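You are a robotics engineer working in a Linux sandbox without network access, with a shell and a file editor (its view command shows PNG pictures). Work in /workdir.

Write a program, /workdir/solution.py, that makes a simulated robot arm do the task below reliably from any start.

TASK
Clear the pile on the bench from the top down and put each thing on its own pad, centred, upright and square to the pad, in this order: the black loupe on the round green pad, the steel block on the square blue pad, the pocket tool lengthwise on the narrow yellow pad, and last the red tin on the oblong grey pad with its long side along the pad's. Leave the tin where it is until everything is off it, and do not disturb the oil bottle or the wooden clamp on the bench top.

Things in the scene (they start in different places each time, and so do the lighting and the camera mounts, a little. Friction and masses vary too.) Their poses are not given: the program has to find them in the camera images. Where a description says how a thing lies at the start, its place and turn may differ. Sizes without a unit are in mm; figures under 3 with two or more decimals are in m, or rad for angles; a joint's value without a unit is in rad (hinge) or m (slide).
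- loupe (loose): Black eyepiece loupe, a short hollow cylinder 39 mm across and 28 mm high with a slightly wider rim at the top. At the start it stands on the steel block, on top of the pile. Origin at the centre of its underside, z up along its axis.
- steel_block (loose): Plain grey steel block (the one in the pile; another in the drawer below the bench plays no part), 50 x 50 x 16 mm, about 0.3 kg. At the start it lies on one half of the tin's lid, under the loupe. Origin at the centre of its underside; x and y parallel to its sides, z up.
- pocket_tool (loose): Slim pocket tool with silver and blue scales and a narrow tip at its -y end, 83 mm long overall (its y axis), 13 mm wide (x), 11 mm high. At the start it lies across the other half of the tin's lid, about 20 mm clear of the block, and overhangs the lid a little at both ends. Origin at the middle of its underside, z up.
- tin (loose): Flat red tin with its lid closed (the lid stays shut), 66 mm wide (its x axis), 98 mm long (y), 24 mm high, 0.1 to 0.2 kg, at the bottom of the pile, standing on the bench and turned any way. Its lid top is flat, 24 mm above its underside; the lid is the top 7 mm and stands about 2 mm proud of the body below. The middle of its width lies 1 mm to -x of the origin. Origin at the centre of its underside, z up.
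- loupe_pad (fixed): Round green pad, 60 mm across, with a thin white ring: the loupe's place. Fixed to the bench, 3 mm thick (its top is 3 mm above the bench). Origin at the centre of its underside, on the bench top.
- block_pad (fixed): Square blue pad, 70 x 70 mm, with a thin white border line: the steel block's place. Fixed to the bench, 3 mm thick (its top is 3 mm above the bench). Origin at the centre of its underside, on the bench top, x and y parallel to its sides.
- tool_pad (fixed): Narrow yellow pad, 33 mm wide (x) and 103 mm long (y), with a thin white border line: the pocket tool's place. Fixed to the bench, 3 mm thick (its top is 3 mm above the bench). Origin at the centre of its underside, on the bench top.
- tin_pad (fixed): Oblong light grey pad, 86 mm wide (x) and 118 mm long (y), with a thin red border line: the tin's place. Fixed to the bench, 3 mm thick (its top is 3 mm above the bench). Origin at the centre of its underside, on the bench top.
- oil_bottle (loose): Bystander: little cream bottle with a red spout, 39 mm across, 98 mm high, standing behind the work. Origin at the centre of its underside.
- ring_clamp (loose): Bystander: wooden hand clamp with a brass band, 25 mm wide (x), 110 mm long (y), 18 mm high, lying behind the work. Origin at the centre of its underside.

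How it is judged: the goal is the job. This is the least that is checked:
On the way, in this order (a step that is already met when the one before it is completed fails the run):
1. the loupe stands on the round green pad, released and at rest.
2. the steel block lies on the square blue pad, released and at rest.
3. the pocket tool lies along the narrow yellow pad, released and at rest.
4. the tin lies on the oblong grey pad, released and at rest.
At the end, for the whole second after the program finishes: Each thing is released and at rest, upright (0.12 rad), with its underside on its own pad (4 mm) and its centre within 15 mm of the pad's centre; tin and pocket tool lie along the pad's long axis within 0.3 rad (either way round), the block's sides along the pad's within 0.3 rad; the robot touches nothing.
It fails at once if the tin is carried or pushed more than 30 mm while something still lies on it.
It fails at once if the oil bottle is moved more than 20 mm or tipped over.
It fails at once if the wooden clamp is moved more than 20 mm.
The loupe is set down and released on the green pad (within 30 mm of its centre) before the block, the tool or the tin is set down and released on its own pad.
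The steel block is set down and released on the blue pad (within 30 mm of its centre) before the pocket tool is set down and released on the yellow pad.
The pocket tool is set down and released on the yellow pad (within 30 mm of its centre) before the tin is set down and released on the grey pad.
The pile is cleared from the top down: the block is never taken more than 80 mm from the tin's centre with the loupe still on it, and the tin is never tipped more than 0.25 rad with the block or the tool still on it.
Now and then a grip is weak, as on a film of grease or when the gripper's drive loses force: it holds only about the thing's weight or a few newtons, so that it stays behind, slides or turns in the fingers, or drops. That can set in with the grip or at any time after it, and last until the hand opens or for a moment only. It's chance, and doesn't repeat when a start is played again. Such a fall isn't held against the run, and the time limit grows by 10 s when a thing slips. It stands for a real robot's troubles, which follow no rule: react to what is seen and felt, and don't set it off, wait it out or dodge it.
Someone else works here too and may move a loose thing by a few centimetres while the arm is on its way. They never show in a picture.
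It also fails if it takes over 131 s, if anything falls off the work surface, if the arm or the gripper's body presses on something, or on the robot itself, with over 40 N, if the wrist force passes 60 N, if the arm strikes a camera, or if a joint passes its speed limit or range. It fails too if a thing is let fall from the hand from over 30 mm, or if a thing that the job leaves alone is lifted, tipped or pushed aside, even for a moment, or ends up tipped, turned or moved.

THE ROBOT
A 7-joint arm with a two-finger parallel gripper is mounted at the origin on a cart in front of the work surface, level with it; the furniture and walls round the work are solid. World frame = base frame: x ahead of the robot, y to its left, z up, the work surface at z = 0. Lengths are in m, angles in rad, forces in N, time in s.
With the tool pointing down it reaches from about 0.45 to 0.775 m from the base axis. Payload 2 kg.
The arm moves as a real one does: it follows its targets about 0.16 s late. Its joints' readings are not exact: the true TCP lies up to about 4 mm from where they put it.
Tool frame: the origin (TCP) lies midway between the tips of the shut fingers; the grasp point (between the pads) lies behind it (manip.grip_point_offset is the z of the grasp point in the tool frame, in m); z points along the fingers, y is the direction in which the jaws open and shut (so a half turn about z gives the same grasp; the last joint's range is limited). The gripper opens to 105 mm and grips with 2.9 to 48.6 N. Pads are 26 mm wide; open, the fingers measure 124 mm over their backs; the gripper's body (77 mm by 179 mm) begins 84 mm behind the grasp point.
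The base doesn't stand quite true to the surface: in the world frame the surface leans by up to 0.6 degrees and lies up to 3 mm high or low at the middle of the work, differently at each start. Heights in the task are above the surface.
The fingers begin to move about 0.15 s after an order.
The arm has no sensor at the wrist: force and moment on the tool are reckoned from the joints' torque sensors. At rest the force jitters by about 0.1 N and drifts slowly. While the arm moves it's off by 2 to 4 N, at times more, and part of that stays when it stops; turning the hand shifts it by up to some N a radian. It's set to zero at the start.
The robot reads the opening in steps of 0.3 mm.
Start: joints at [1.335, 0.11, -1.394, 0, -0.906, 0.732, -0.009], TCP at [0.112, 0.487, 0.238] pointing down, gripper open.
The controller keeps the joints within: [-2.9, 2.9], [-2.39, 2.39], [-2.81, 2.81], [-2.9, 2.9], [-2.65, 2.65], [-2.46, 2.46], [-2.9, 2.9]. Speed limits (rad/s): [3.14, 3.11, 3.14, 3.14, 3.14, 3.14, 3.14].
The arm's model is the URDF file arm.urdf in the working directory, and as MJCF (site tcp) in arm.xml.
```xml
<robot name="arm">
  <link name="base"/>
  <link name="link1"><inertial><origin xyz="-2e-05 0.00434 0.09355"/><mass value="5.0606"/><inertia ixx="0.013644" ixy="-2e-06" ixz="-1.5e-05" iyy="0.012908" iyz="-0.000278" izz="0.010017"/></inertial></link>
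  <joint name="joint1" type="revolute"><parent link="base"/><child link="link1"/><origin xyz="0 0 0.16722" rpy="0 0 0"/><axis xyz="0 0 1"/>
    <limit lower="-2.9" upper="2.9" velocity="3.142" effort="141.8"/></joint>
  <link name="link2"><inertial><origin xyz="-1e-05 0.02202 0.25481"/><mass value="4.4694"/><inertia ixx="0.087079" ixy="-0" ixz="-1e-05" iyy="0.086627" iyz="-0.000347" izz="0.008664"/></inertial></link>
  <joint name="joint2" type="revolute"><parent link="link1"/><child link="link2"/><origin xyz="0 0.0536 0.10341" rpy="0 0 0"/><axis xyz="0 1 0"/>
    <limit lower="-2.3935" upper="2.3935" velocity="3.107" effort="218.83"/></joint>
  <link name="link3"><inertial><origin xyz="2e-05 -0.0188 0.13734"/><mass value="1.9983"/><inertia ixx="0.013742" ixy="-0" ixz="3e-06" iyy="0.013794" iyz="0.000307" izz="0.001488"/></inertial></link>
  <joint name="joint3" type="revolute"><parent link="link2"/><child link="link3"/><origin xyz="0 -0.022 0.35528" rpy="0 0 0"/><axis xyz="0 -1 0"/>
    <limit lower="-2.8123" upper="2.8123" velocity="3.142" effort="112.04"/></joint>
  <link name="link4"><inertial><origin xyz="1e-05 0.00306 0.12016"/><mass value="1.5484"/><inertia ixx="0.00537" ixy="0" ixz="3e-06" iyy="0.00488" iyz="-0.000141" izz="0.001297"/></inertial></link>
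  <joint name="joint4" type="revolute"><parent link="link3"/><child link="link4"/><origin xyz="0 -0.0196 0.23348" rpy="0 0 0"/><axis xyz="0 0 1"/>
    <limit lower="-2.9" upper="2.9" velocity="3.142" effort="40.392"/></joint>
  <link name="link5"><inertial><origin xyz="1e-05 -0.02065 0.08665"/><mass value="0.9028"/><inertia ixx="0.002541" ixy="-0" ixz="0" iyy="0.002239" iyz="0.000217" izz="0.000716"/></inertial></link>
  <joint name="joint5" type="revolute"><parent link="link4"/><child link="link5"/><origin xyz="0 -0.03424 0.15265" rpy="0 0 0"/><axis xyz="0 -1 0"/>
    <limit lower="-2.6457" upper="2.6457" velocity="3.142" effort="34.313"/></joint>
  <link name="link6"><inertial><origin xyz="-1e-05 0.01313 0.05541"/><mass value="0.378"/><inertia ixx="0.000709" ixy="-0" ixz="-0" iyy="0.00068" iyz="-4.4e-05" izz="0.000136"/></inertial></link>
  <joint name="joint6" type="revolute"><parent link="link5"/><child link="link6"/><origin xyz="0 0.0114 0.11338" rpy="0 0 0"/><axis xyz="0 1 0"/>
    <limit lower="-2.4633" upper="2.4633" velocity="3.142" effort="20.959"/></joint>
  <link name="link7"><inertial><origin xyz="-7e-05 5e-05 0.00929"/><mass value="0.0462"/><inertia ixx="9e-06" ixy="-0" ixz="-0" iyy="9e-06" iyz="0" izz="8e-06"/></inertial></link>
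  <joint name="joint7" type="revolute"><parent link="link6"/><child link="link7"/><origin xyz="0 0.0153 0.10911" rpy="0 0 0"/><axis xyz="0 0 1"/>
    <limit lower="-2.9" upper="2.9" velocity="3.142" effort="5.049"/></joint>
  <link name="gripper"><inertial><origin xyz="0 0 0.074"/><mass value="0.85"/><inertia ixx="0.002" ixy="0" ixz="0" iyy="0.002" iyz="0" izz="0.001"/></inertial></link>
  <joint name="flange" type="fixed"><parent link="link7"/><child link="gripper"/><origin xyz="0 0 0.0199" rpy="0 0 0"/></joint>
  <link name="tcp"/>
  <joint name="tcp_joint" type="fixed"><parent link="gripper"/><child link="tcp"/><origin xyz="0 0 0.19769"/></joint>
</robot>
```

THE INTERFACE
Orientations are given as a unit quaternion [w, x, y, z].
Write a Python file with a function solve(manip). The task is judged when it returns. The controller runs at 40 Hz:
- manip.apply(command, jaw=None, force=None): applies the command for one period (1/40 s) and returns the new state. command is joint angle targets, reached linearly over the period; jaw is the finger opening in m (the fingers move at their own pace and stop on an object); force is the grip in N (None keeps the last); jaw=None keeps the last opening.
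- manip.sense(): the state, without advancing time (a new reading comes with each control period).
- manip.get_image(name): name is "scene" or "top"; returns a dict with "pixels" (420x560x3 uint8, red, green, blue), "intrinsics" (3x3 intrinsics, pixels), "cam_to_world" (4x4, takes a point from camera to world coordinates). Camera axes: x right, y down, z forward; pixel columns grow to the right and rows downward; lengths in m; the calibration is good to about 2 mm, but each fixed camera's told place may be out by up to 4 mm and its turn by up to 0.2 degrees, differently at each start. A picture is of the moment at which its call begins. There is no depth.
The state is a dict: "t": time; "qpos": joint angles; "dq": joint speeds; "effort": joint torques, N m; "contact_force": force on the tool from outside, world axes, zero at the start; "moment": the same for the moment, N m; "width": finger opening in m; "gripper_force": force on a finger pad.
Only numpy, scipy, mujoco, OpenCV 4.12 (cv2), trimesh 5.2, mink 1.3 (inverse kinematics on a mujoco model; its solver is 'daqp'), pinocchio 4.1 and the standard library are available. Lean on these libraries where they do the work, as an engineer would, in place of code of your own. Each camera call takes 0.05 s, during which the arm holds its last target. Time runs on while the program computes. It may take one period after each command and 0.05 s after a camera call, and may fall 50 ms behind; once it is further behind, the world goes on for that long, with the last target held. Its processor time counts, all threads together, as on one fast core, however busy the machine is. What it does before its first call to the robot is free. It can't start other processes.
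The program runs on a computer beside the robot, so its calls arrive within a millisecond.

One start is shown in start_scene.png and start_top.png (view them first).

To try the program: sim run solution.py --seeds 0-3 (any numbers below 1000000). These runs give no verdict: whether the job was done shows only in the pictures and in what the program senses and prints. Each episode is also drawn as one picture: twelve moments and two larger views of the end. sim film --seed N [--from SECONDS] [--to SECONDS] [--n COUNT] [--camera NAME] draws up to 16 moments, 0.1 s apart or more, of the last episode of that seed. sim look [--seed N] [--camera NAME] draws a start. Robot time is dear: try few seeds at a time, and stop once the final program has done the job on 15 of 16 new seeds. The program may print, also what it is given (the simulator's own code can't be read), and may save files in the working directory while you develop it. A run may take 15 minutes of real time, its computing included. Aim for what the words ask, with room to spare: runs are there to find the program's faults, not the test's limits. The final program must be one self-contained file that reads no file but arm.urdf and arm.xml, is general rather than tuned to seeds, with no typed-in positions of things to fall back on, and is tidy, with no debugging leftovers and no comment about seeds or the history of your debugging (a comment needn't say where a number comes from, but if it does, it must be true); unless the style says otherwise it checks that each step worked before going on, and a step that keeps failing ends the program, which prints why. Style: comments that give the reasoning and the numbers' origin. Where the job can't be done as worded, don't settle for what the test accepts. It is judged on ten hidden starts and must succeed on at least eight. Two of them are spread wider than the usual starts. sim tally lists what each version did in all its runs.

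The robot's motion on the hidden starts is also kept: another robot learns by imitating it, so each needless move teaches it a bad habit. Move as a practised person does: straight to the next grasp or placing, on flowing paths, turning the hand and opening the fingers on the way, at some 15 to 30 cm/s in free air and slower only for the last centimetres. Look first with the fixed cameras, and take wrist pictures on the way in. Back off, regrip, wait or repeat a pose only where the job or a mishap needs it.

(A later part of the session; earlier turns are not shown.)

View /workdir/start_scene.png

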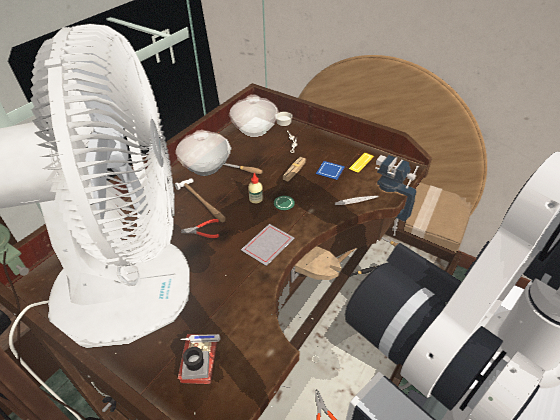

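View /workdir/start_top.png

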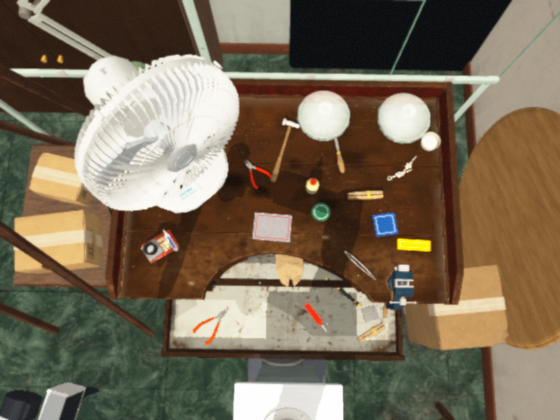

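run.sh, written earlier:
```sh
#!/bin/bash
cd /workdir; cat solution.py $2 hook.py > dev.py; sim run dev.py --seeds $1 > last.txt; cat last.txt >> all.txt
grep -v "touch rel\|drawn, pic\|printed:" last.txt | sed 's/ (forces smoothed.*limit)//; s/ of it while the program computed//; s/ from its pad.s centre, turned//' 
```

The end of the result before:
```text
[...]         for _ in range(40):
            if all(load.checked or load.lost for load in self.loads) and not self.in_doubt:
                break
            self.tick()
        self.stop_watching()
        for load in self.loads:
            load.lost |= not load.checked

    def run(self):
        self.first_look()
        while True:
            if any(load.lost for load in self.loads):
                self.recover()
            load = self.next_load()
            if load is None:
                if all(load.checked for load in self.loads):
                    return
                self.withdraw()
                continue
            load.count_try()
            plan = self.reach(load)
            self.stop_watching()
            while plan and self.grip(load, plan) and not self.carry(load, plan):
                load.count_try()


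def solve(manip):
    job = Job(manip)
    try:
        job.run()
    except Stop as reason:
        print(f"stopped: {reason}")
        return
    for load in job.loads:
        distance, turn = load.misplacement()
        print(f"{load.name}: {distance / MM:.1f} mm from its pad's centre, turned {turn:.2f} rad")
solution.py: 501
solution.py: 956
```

```bash
cd /workdir && cat -n solution.py | sed -n 1,480p
```

```bash
cd /workdir && cat -n solution.py | sed -n 480,930p
```

```bash
cd /workdir && cat -n solution.py | sed -n 930,1400p; cat ed.py run.sh; sim tally | tail -40
```

```text
     1	"""Clear the pile on the jeweller's bench, top down, each thing onto its own pad.
     2	
     3	Seeing:  point models of the things are matched against colour maps of both fixed cameras.
     4	         Matching runs in slices between control periods, so the arm keeps moving meanwhile.
     5	Moving:  low arcs over the bench, smoothed so that lift, travel and descent flow together.
     6	Feeling: the bench's height is only known to some millimetres, so things are set down by touch.
     7	
     8	Poses on the bench are (x, y, yaw); hand poses are (x, y, z, yaw) of the TCP, with the fingers
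     9	pointing down and yaw the direction in which the jaws open. Heights are above the bench.
    10	"""
    11	import time
    12	from collections import deque, namedtuple
    13	
    14	import cv2
    15	import mink
    16	import mujoco
    17	import numpy as np
    18	from scipy.ndimage import maximum_filter1d
    19	from scipy.optimize import least_squares
    20	from scipy.spatial.transform import Rotation
    21	
    22	cv2.setNumThreads(1)  # all threads' time is charged, so more of them gain nothing
    23	
    24	MM = 0.001
    25	PERIOD = 1 / 40
    26	CAMERAS = ("top", "scene")
    27	IMAGE_SHAPE = (420, 560)
    28	MAX_TRIES = 6  # for each thing
    29	
    30	# An upright box: centre, turn, half sides, a radius added all round, heights of top and foot.
    31	Box = namedtuple("Box", "x y yaw hx hy radius top foot", defaults=[0.0])
    32	
    33	# The built-in furniture, measured in the two cameras' pictures (the vice's height by touch).
    34	BENCH = np.array([(0.39, 0.53), (0.39, 0.26), (0.45, 0.245), (0.50, 0.19), (0.535, 0.09),
    35	                  (0.53, 0.0), (0.50, -0.10), (0.45, -0.19), (0.39, -0.25), (0.39, -0.49),
    36	                  (0.90, -0.49), (0.90, 0.21), (0.76, 0.22), (0.665, 0.33), (0.665, 0.53)])
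    37	FURNITURE = [
    38	    Box(0.435, -0.331, 0, 0.049, 0.031, 0, 0.088),   # vice
    39	    Box(0.491, -0.333, 0, 0.010, 0.016, 0, 0.085),   # its anvil
    40	    Box(0.74, -0.52, 0, 0.35, 0.03, 0, 0.062),       # the bench's side walls
    41	    Box(0.74, 0.56, 0, 0.35, 0.03, 0, 0.062),
    42	    Box(0.80, 0.35, 0, 0, 0, 0.135, 0.04),           # foot of the fan
    43	]
    44	# The fan's head overhangs the bench at the height of the wrist. It is modelled as a flat
    45	# spheroid, fitted to its silhouettes and to slow touches with the arm; good to some 10 mm.
    46	FAN_CENTRE = np.array([0.751, 0.293, 0.40])
    47	FAN_AXIS = np.array([0.733, 0.677, -0.068])  # pointing away from the robot
    48	FAN_DEPTH, FAN_RADIUS = 0.06, 0.215
    49	
    50	
    51	class Stop(Exception):
    52	    """The job can't go on; the message says why."""
    53	
    54	
    55	def wrap(angle, period):
    56	    return (angle + period / 2) % period - period / 2
    57	
    58	
    59	def turned(xy, yaw):
    60	    """Vectors xy (..., 2) turned by yaw; the two broadcast."""
    61	    c, s = np.cos(yaw), np.sin(yaw)
    62	    return np.stack([c * xy[..., 0] - s * xy[..., 1], s * xy[..., 0] + c * xy[..., 1]], -1)
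    63	
    64	
    65	def gap(a, b):
    66	    """Distance between two boxes' footprints along the best separating axis (<0: overlap)."""
    67	    c, s = np.abs(np.cos(a.yaw - b.yaw)), np.abs(np.sin(a.yaw - b.yaw))
    68	    dx, dy = b.x - a.x, b.y - a.y
    69	    best = np.hypot(dx, dy) - np.hypot(a.hx, a.hy) - np.hypot(b.hx, b.hy)
    70	    for p, q in ((a, b), (b, a)):
    71	        along = np.abs(dx * np.cos(p.yaw) + dy * np.sin(p.yaw)) - p.hx - c * q.hx - s * q.hy
    72	        across = np.abs(dy * np.cos(p.yaw) - dx * np.sin(p.yaw)) - p.hy - s * q.hx - c * q.hy
    73	        best = np.maximum(best, np.maximum(along, across))
    74	    return best - a.radius - b.radius
    75	
    76	
    77	def grid(*axes):
    78	    return np.stack(np.meshgrid(*axes), -1).reshape(-1, len(axes))
    79	
    80	
    81	def corners(box, margin=0.0):
    82	    """Points in space whose hull is the box, widened by a margin."""
    83	    if box.radius:
    84	        xy = circle((box.radius + margin) / MM)[0]
    85	    else:
    86	        xy = grid([-1, 1], [-1, 1]) * (box.hx + margin, box.hy + margin)
    87	    xy = (box.x, box.y) + turned(xy, box.yaw)
    88	    return np.vstack([np.c_[xy, np.full(len(xy), z)] for z in (box.foot, box.top)])
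    89	
    90	
    91	def depth_map(polygon):
    92	    """A function giving how far points (..., 2) lie inside the polygon (<0: outside)."""
    93	    cell, cells, origin = 2 * MM, 1000, -1.0
    94	    inside = np.zeros((cells, cells), np.uint8)
    95	    cv2.fillPoly(inside, [np.round((polygon[:, ::-1] - origin) / cell).astype(np.int32)], 1)
    96	    depth = cell * (cv2.distanceTransform(inside, cv2.DIST_L2, 5)
    97	                    - cv2.distanceTransform(1 - inside, cv2.DIST_L2, 5))
    98	
    99	    def lookup(xy):
   100	        index = np.clip(np.round((xy - origin) / cell).astype(int), 0, cells - 1)
   101	        return depth[index[..., 0], index[..., 1]]
   102	    return lookup
   103	
   104	
   105	depth_on_bench = depth_map(BENCH)
   106	
   107	
   108	def finish(job):
   109	    """Run a sliced computation (a generator) to its end and return its result."""
   110	    try:
   111	        while True:
   112	            next(job)
   113	    except StopIteration as end:
   114	        return end.value
   115	
   116	
   117	# ------------------------------------------------------------------------------------ things
   118	
   119	def ramp(value, zero, one):
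   120	    return np.clip((value - zero) * (1 / (one - zero)), 0, 1)
   121	
   122	
   123	# Soft colour classes, with limits read off the pictures. v is the brightest channel; rg, gb and
   124	# rb are channel differences over v, which shadows hardly change. The bench has rb of 0.4 to 0.7.
   125	Features = namedtuple("Features", "v rg gb rb gain")
   126	COLOURS = {
   127	    "black": lambda p: ramp(p.v * p.gain, 110, 90) * ramp(abs(p.rb), 0.38, 0.22),
   128	    "steel": lambda p: ramp(p.v, 275, 240) * ramp(p.v, 35, 55) * ramp(abs(p.rb), 0.3, 0.16),
   129	    "pale": lambda p: ramp(p.v, 90, 130) * ramp(abs(p.rb), 0.32, 0.14),
   130	    "silver": lambda p: ramp(p.v, 100, 150) * ramp(p.rb, 0.22, 0.06),
   131	    "stripe": lambda p: ramp(p.v, 70, 110) * ramp(p.gb, -0.06, -0.3),
   132	    "red": lambda p: ramp(p.v, 55, 90) * ramp(p.rg - p.gb, 0.2, 0.42),
   133	    "cream": lambda p: ramp(p.v, 100, 150) * ramp(p.gb, 0.03, 0.1) * ramp(p.rg, 0.3, 0.15),
   134	    "light": lambda p: ramp(p.v, 100, 150) * ramp(p.rg, 0.3, 0.15),
   135	    "wood": lambda p: ramp(p.v, 100, 200) * ramp(p.gb, 0.04, 0.12) * ramp(p.rg, 0.4, 0.25),
   136	    "green": lambda p: ramp(p.v, 60, 90) * ramp(p.rg, 0.05, -0.2) * ramp(p.gb, -0.05, 0.05),
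   137	    "blue": lambda p: ramp(p.v, 90, 130) * ramp(p.gb, 0.0, -0.15),
   138	    "yellow": lambda p: ramp(p.v, 120, 170) * ramp(p.gb, 0.3, 0.5),
   139	}
   140	
   141	# Points on a thing where a colour is expected (weight > 0) or must be absent (weight < 0).
   142	# Points with normals lie on the silhouette: at the foot on the camera's side, else at height z.
   143	Layer = namedtuple("Layer", "colour weight xy z normals", defaults=[None])
   144	
   145	
   146	def circle(*radii):
   147	    """Points and outward normals of circles; radii in mm."""
   148	    angles = np.linspace(0, 2 * np.pi, 20, endpoint=False)
   149	    normals = np.c_[np.cos(angles), np.sin(angles)]
   150	    return np.vstack([r * MM * normals for r in radii]), np.vstack([normals] * len(radii))
   151	
   152	
   153	def border(width, length, *offsets):
   154	    """Points and outward normals of a rectangle's sides, moved outward by offsets; in mm."""
   155	    points, normals = [], []
   156	    for offset in offsets:
   157	        for normal in np.array([(1, 0), (-1, 0), (0, 1), (0, -1)]):
   158	            out, side = (width, length) if normal[0] else (length, width)
   159	            for t in np.linspace(-1, 1, max(2, round(side / 11))) * (side / 2 - 4):
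   160	                points.append(normal * (out / 2 + offset) + normal[::-1] * t)
   161	                normals.append(normal)
   162	    return np.array(points) * MM, np.array(normals)
   163	
   164	
   165	def patch(xs, ys):
   166	    return grid(xs, ys) * MM
   167	
   168	
   169	class Thing:
   170	    """A model of something on the bench, and where it is believed to be."""
   171	
   172	    def __init__(self, name, size, symmetry, layers):
   173	        self.name = name
   174	        self.width, self.length, self.height = np.array(size) * MM
   175	        self.symmetry = symmetry  # the turn that leaves it looking the same; 0 if it is round
   176	        self.layers = layers
   177	        self.lookalikes = []      # things that could pass for it, and are blanked out
   178	        self.pose = None
   179	        self.level = 0.0          # height of its underside
   180	
   181	    @property
   182	    def top(self):
   183	        return self.level + self.height
   184	
   185	    def box(self):
   186	        if not self.symmetry:
   187	            return Box(*self.pose, 0, 0, self.width / 2, self.top, self.level)
   188	        return Box(*self.pose, self.width / 2, self.length / 2, 0, self.top, self.level)
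   189	
   190	    def covers_point(self, xy):
   191	        return gap(self.box(), Box(*xy[:2], 0, 0, 0, 0, 0)) < 0
   192	
   193	
   194	class Load(Thing):
   195	    """A thing to be moved, its pad, and how it is held: across its width, at its balance."""
   196	
   197	    def __init__(self, name, size, symmetry, layers, pad, tip_height, force, balance=0.0):
   198	        super().__init__(name, size, symmetry, layers)
   199	        self.pad = pad
   200	        self.tip_height = tip_height  # of the fingertips above its underside
   201	        self.force = force
   202	        self.thin = tip_height < 5 * MM  # too thin to grip without first feeling what it lies on
   203	        self.balance = balance        # y of its centre of mass
   204	        self.checked = False          # seen in a picture since the hand last left it
   205	        self.offset_rows = None       # how the place it was left at depends on the hand's offset
   206	        self.lost = False
   207	        self.tries = 0
   208	
   209	    def count_try(self):
   210	        self.tries += 1
   211	        if self.tries > MAX_TRIES:
   212	            raise Stop(f"the {self.name} is not on the {self.pad.name} after {MAX_TRIES} tries")
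   213	
   214	    def change_to(self, pose):
   215	        """The shift and the least turn that take it to a pose."""
   216	        change = pose - self.pose
   217	        return np.r_[change[:2], wrap(change[2], self.symmetry) if self.symmetry else 0.0]
   218	
   219	    def misplacement(self):
   220	        """Its distance from the pad's centre, and its turn against the pad."""
   221	        change = self.change_to(self.pad.pose)
   222	        return np.hypot(*change[:2]), abs(wrap(change[2], np.pi))
   223	
   224	    def placed(self):
   225	        # Two thirds of the 15 mm and 0.3 rad allowed; the rest covers the error of measuring.
   226	        distance, turn = self.misplacement()
   227	        return distance < 10 * MM and turn < 0.2
   228	
   229	
   230	def outlined(colour, weight, shape, height):
   231	    return Layer(colour, weight, shape[0], height * MM, shape[1])
   232	
   233	
   234	def make_pad(name, colour, width, length, symmetry):
   235	    if symmetry:
   236	        inside, outside = border(width, length, -2, -12), border(width, length, 2, 5)
   237	    else:
   238	        inside, outside = circle(width / 2 - 2, width / 4), circle(width / 2 + 2, width / 2 + 5)
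   239	    return Thing(name, (width, length, 3), symmetry,
   240	                 [Layer(colour, 1, inside[0], 3 * MM), Layer(colour, -1, outside[0], 3 * MM)])
   241	
   242	
   243	def make_loads():
   244	    """The things to move, in order. Sizes are the task's; markings are read off the pictures."""
   245	    loupe = Load("loupe", (39, 39, 28), 0, [
   246	        Layer("black", 0.6, circle(15, 17.5)[0], 28 * MM),
   247	        outlined("black", 0.4, circle(16.5), 28),
   248	        outlined("black", -0.85, circle(21, 23.5), 28),
   249	        Layer("black", -0.15, circle(2, 6)[0], 14 * MM),  # the bore
   250	    ], make_pad("green pad", "green", 60, 60, 0), tip_height=9 * MM, force=15)
   251	    # The fingertips aim at half the block's height: an error of height either way then
   252	    # neither misses the block nor catches the wider tin under it.
   253	    block = Load("steel block", (50, 50, 16), np.pi / 2, [
   254	        Layer("steel", 0.5, border(50, 50, -3, -12)[0], 16 * MM),
   255	        outlined("steel", 0.5, border(50, 50, -2), 16),
   256	        outlined("steel", -1, border(50, 50, 2, 4), 16),
   257	    ], make_pad("blue pad", "blue", 70, 70, np.pi / 2), tip_height=7.5 * MM, force=30)
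   258	    # The tool's body runs from y = -22 to 41.5 mm, so its balance lies off the origin.
   259	    tool = Load("pocket tool", (13, 83, 11), 2 * np.pi, [
   260	        Layer("stripe", 0.5, patch([-1, 1], np.linspace(-10, 28, 8)), 11 * MM),
   261	        Layer("silver", 0.3, patch([-3, 0, 3], [-19, -15, 34, 38]), 10 * MM),
   262	        Layer("silver", 0.2, patch([0], [-25, -29, -33, -37]), 7 * MM),
   263	        Layer("stripe", -0.5, patch([-7, 7], np.linspace(-10, 28, 8)), 11 * MM),
   264	        Layer("silver", -0.5, np.r_[patch([-3, 0, 3], [-47, 47]), patch([-8, 8], [-30, -34, -38]),
   265	                                    patch([-11, 11], [34, 38])], 7 * MM),
   266	    ], make_pad("yellow pad", "yellow", 33, 103, np.pi), tip_height=2 * MM, force=20,
   267	        balance=7 * MM)
   268	    tool.lookalikes = [block.pad]  # beside the block its margin is a blue stripe too
   269	    tin = Load("tin", (66, 98, 24), np.pi, [
   270	        Layer("red", 0.55, border(64, 98, -3, -6)[0], 24 * MM),
   271	        Layer("light", 0.45, border(46, 78, -2)[0], 24 * MM),  # the label
   272	        Layer("light", -0.4, border(46, 78, 2)[0], 24 * MM),
   273	        outlined("red", -0.6, border(64, 98, 3, 6), 24),
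   274	    ], make_pad("grey pad", "pale", 86, 118, np.pi), tip_height=9 * MM, force=25)
   275	    return [loupe, block, tool, tin]
   276	
   277	
   278	def make_bystanders():
   279	    bottle = Thing("oil bottle", (39, 39, 98), 0, [
   280	        Layer("red", 0.4, circle(3)[0], 82 * MM),
   281	        outlined("cream", 0.6, circle(16), 50),
   282	        outlined("cream", -1, circle(23, 27), 60),
   283	    ])
   284	    clamp = Thing("wooden clamp", (25, 110, 18), np.pi, [
   285	        Layer("wood", 1, patch([-7, 7], np.linspace(-50, 50, 12)), 18 * MM),
   286	        outlined("wood", -1, border(25, 110, 3, 6), 18),
   287	    ])
   288	    return [bottle, clamp]
   289	
   290	
   291	# ------------------------------------------------------------------------------------ seeing
   292	
   293	# projection: from points above the bench to pixels; balance: channel gains that make grey neutral.
   294	Camera = namedtuple("Camera", "name projection balance")
   295	Match = namedtuple("Match", "pose level score seen")
   296	
   297	
   298	class View:
   299	    """What a camera sees at one moment: the pixels the arm leaves free, then the picture."""
   300	
   301	    def __init__(self, camera, arm_parts, pixels=None):
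   302	        self.name, self.projection, self.balance = camera
   303	        self.eye = -np.linalg.solve(self.projection[:, :3], self.projection[:, 3])
   304	        self.free = self.without(arm_parts, np.ones(IMAGE_SHAPE, np.uint8))
   305	        self.pixels = pixels
   306	        self.features = None
   307	        self.maps = {}
   308	
   309	    def project(self, points):
   310	        h = points @ self.projection[:, :3].T + self.projection[:, 3]
   311	        return h[..., :2] / np.maximum(h[..., 2:], 0.02)
   312	
   313	    def without(self, parts, mask):
   314	        """The mask with the hulls of some sets of points in space blanked out."""
   315	        for points in parts:
   316	            hull = cv2.convexHull(np.round(self.project(points)).astype(np.int32))
   317	            cv2.fillConvexPoly(mask, hull, 0)
   318	        return mask
   319	
   320	    def free_for(self, box, others):
   321	        """The pixels not taken by the arm or by other boxes above this one or in front of it."""
   322	        def distance(b):
   323	            return np.hypot(b.x - self.eye[0], b.y - self.eye[1])
   324	        front = [b for b in others if b.top > box.foot + MM and gap(b, box) < 0.15
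   325	                 and (b.foot > box.top - MM or distance(b) < distance(box))]
   326	        return self.without([corners(b, 2 * MM) for b in front], self.free.copy())
   327	
   328	    def share(self, box, others=()):
   329	        """The share of a box's top that is in view."""
   330	        xy = grid(*[np.linspace(-1, 1, 5)] * 2) * (box.hx + box.radius, box.hy + box.radius)
   331	        points = np.c_[(box.x, box.y) + turned(xy, box.yaw), np.full(len(xy), box.top)]
   332	        pixels = self.project(points)[None].astype(np.float32)
   333	        return cv2.remap(self.free_for(box, others), pixels, None, cv2.INTER_NEAREST).mean()
   334	
   335	    def white_balance(self, grey):
   336	        """Channel gains that take the light's tint off a thing known to be grey."""
   337	        xy = grey.pose[:2] + patch(*[np.linspace(-20, 20, 7)] * 2)
   338	        u, v = np.round(self.project(np.c_[xy, np.full(len(xy), grey.top)])).astype(int).T
   339	        tint = np.median(self.pixels[v.clip(0, IMAGE_SHAPE[0] - 1), u], axis=0) + 1
   340	        return np.clip(tint.mean() / tint, 0.85, 1.15)
   341	
   342	    def colour(self, name):
   343	        if self.features is None:
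   344	            pixels = self.pixels
   345	            if self.name == "top":  # its lens is soft: undo some of the blur
   346	                pixels = cv2.addWeighted(pixels, 2, cv2.GaussianBlur(pixels, (0, 0), 1.0), -1, 0)
   347	            r, g, b = (c * np.float32(k) for c, k in zip(cv2.split(pixels), self.balance))
   348	            v = np.maximum(np.maximum(r, g), b)
   349	            scale = 1 / (v + 8)  # the 8 keeps noise from giving black a hue
   350	            gain = 1.0 if self.name == "top" else 1.2  # dark things show darker in the scene camera
   351	            self.features = Features(v, (r - g) * scale, (g - b) * scale, (r - b) * scale, gain)
   352	        if name not in self.maps:
   353	            self.maps[name] = COLOURS[name](self.features)
   354	        return self.maps[name]
   355	
   356	
   357	class Matcher:
   358	    """Scores poses of one thing in some views: 1 is a perfect match, 0 is bare bench."""
   359	
   360	    def __init__(self, thing, views, others=()):
   361	        self.thing = thing
   362	        self.sources = []
   363	        for view in views:
   364	            free = view.free_for(thing.box(), others) if others else view.free.copy()
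   365	            free = view.without([corners(t.box(), 2 * MM) for t in thing.lookalikes], free)
   366	            free = free.astype(np.float32)
   367	            maps = {name: cv2.merge([view.colour(name) * free, free])
   368	                    for name in {layer.colour for layer in thing.layers}}
   369	            self.sources.append((view, maps))
   370	
   371	    def scores(self, centres, yaws, level):
   372	        """The score and the share in view for each centre (rows) and yaw (columns)."""
   373	        score = seen = 0
   374	        for layer in self.thing.layers:
   375	            xy = turned(layer.xy, yaws[:, None])
   376	            sums = 0
   377	            for view, maps in self.sources:
   378	                z = np.full(xy.shape[:2], layer.z)
   379	                if layer.normals is not None:
   380	                    to_eye = view.eye[:2] - centres.mean(0)
   381	                    z[turned(layer.normals, yaws[:, None]) @ to_eye > 0] = 0
   382	                matrix, shift = view.projection[:, :3], view.projection[:, 3]
   383	                a = (matrix[:, :2] @ centres.T + shift[:, None]).astype(np.float32)
   384	                b = (matrix @ np.c_[xy.reshape(-1, 2), z.ravel() + level].T).astype(np.float32)
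   385	                u, v, w = a[:, :, None] + b[:, None, :]
   386	                samples = cv2.remap(maps[layer.colour], u / w, v / w, cv2.INTER_LINEAR)
   387	                sums = sums + cv2.reduce(samples.reshape(-1, len(layer.xy), 2), 1, cv2.REDUCE_AVG)
   388	            found, visible = sums.reshape(len(centres), len(yaws), 2).transpose(2, 0, 1)
   389	            # The 0.05 keeps a few stray visible points from speaking for a hidden layer.
   390	            score = score + layer.weight * found / (visible + 0.05)
   391	            seen = seen + max(layer.weight, 0) * visible
   392	        return score, seen
   393	
   394	    def refine(self, pose, level):
   395	        """Climb to the nearest best pose, in steps of 1.5 mm and 0.035 rad."""
   396	        steps = np.arange(-2, 3)
   397	        shifts = grid(steps, steps) * 1.5 * MM
   398	        turns = steps * 0.035 if self.thing.symmetry else np.zeros(1)
   399	        for _ in range(4):
   400	            score, seen = self.scores(pose[:2] + shifts, pose[2] + turns, level)
   401	            weights = np.exp((score - score.max()) / 0.015)  # averages over a flat peak
   402	            weights /= weights.sum()
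   403	            step = np.r_[weights.sum(1) @ shifts, weights.sum(0) @ turns]
   404	            pose = pose + step
   405	            if np.abs(step[:2]).max() < 1.2 * MM and abs(step[2]) < 0.03:
   406	                break
   407	        return Match(pose, level, score.max(), (weights * seen).sum())
   408	
   409	    def search(self, centres, level):
   410	        """The best match with its centre among the given ones, turned any way (sliced)."""
   411	        # Only spots with more of the thing's main colour than their surroundings need a close look.
   412	        main = self.thing.layers[0]
   413	        reach = np.abs(main.xy).max() + 3 * MM
   414	        amount = 0
   415	        for view, maps in self.sources:
   416	            pixels = view.project(np.c_[centres, np.full(len(centres), level + main.z)])
   417	            ends = view.project(np.c_[centres.mean(0) + [(0, -reach), (0, reach)], (level, level)])
   418	            size = int(np.hypot(*(ends[1] - ends[0]))) | 1
   419	            colour = maps[main.colour][..., 0]
   420	            excess = cv2.blur(colour, (size, size)) - 0.7 * cv2.blur(colour, (2 * size + 1,) * 2)
   421	            amount = amount + cv2.remap(excess, pixels[None].astype(np.float32), None,
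   422	                                        cv2.INTER_LINEAR)[0]
   423	            yield
   424	        centres = centres[np.sort(np.argsort(-amount)[:3000 if len(centres) > 3000 else 700])]
   425	        yaws = np.arange(0, self.thing.symmetry or 0.1, np.pi / 18)
   426	        rows = []
   427	        for chunk in np.array_split(centres, 1 + len(centres) * len(yaws) // 1500):
   428	            rows.append(self.scores(chunk, yaws, level)[0])
   429	            yield
   430	        score = np.vstack(rows)
   431	        matches = []
   432	        for k in np.argsort(-score.max(0))[:4]:
   433	            matches.append(self.refine(np.r_[centres[score[:, k].argmax()], yaws[k]], level))
   434	            yield
   435	        return max(matches, key=lambda match: match.score)
   436	
   437	
   438	def around(xy, radius):
   439	    """Centres to search near a point, 4 mm apart."""
   440	    offsets = grid(*[np.arange(-radius, radius + MM, 4 * MM)] * 2)
   441	    return xy[:2] + offsets[np.hypot(*offsets.T) <= radius]
   442	
   443	
   444	def whole_bench():
   445	    centres = grid(np.arange(0.39, 0.87, 4 * MM), np.arange(-0.49, 0.53, 4 * MM))
   446	    return centres[depth_on_bench(centres) > 0]
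   447	
   448	
   449	def plane_row(xy):
   450	    """The bench's height at xy is this row times (height at the work's middle, two slopes)."""
   451	    return np.array([1.0, xy[0] - 0.6, xy[1]])
   452	
   453	
   454	def offset_rows(xy):
   455	    """A hand at xy shows these rows times (x, y offset, their change along y) away from there."""
   456	    return np.c_[np.eye(2), np.eye(2) * xy[1]]
   457	
   458	
   459	class Estimate:
   460	    """Some constants, learnt as the job goes (Kalman) from measurements linear in them."""
   461	
   462	    def __init__(self, spreads, noise):
   463	        self.value = np.zeros(len(spreads))
   464	        self.covariance = np.diag(spreads) ** 2
   465	        self.noise = noise
   466	
   467	    def learn(self, rows, error):
   468	        """A measurement came out `error` larger than rows @ value."""
   469	        rows = np.atleast_2d(rows)
   470	        expected = rows @ self.covariance @ rows.T + self.noise ** 2 * np.eye(len(rows))
   471	        gain = self.covariance @ rows.T @ np.linalg.inv(expected)
   472	        self.value = self.value + gain @ np.atleast_1d(error)
   473	        self.covariance = self.covariance - gain @ rows @ self.covariance
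   474	
   475	
   476	def calibrate(images, sightings):
   477	    """The likeliest camera poses and bench plane, given things seen by both cameras.
   478	
   479	    sightings: (rough point in space, its pixel in each camera). Returns each camera's
   480	    projection of points given above the bench, and the plane.
```

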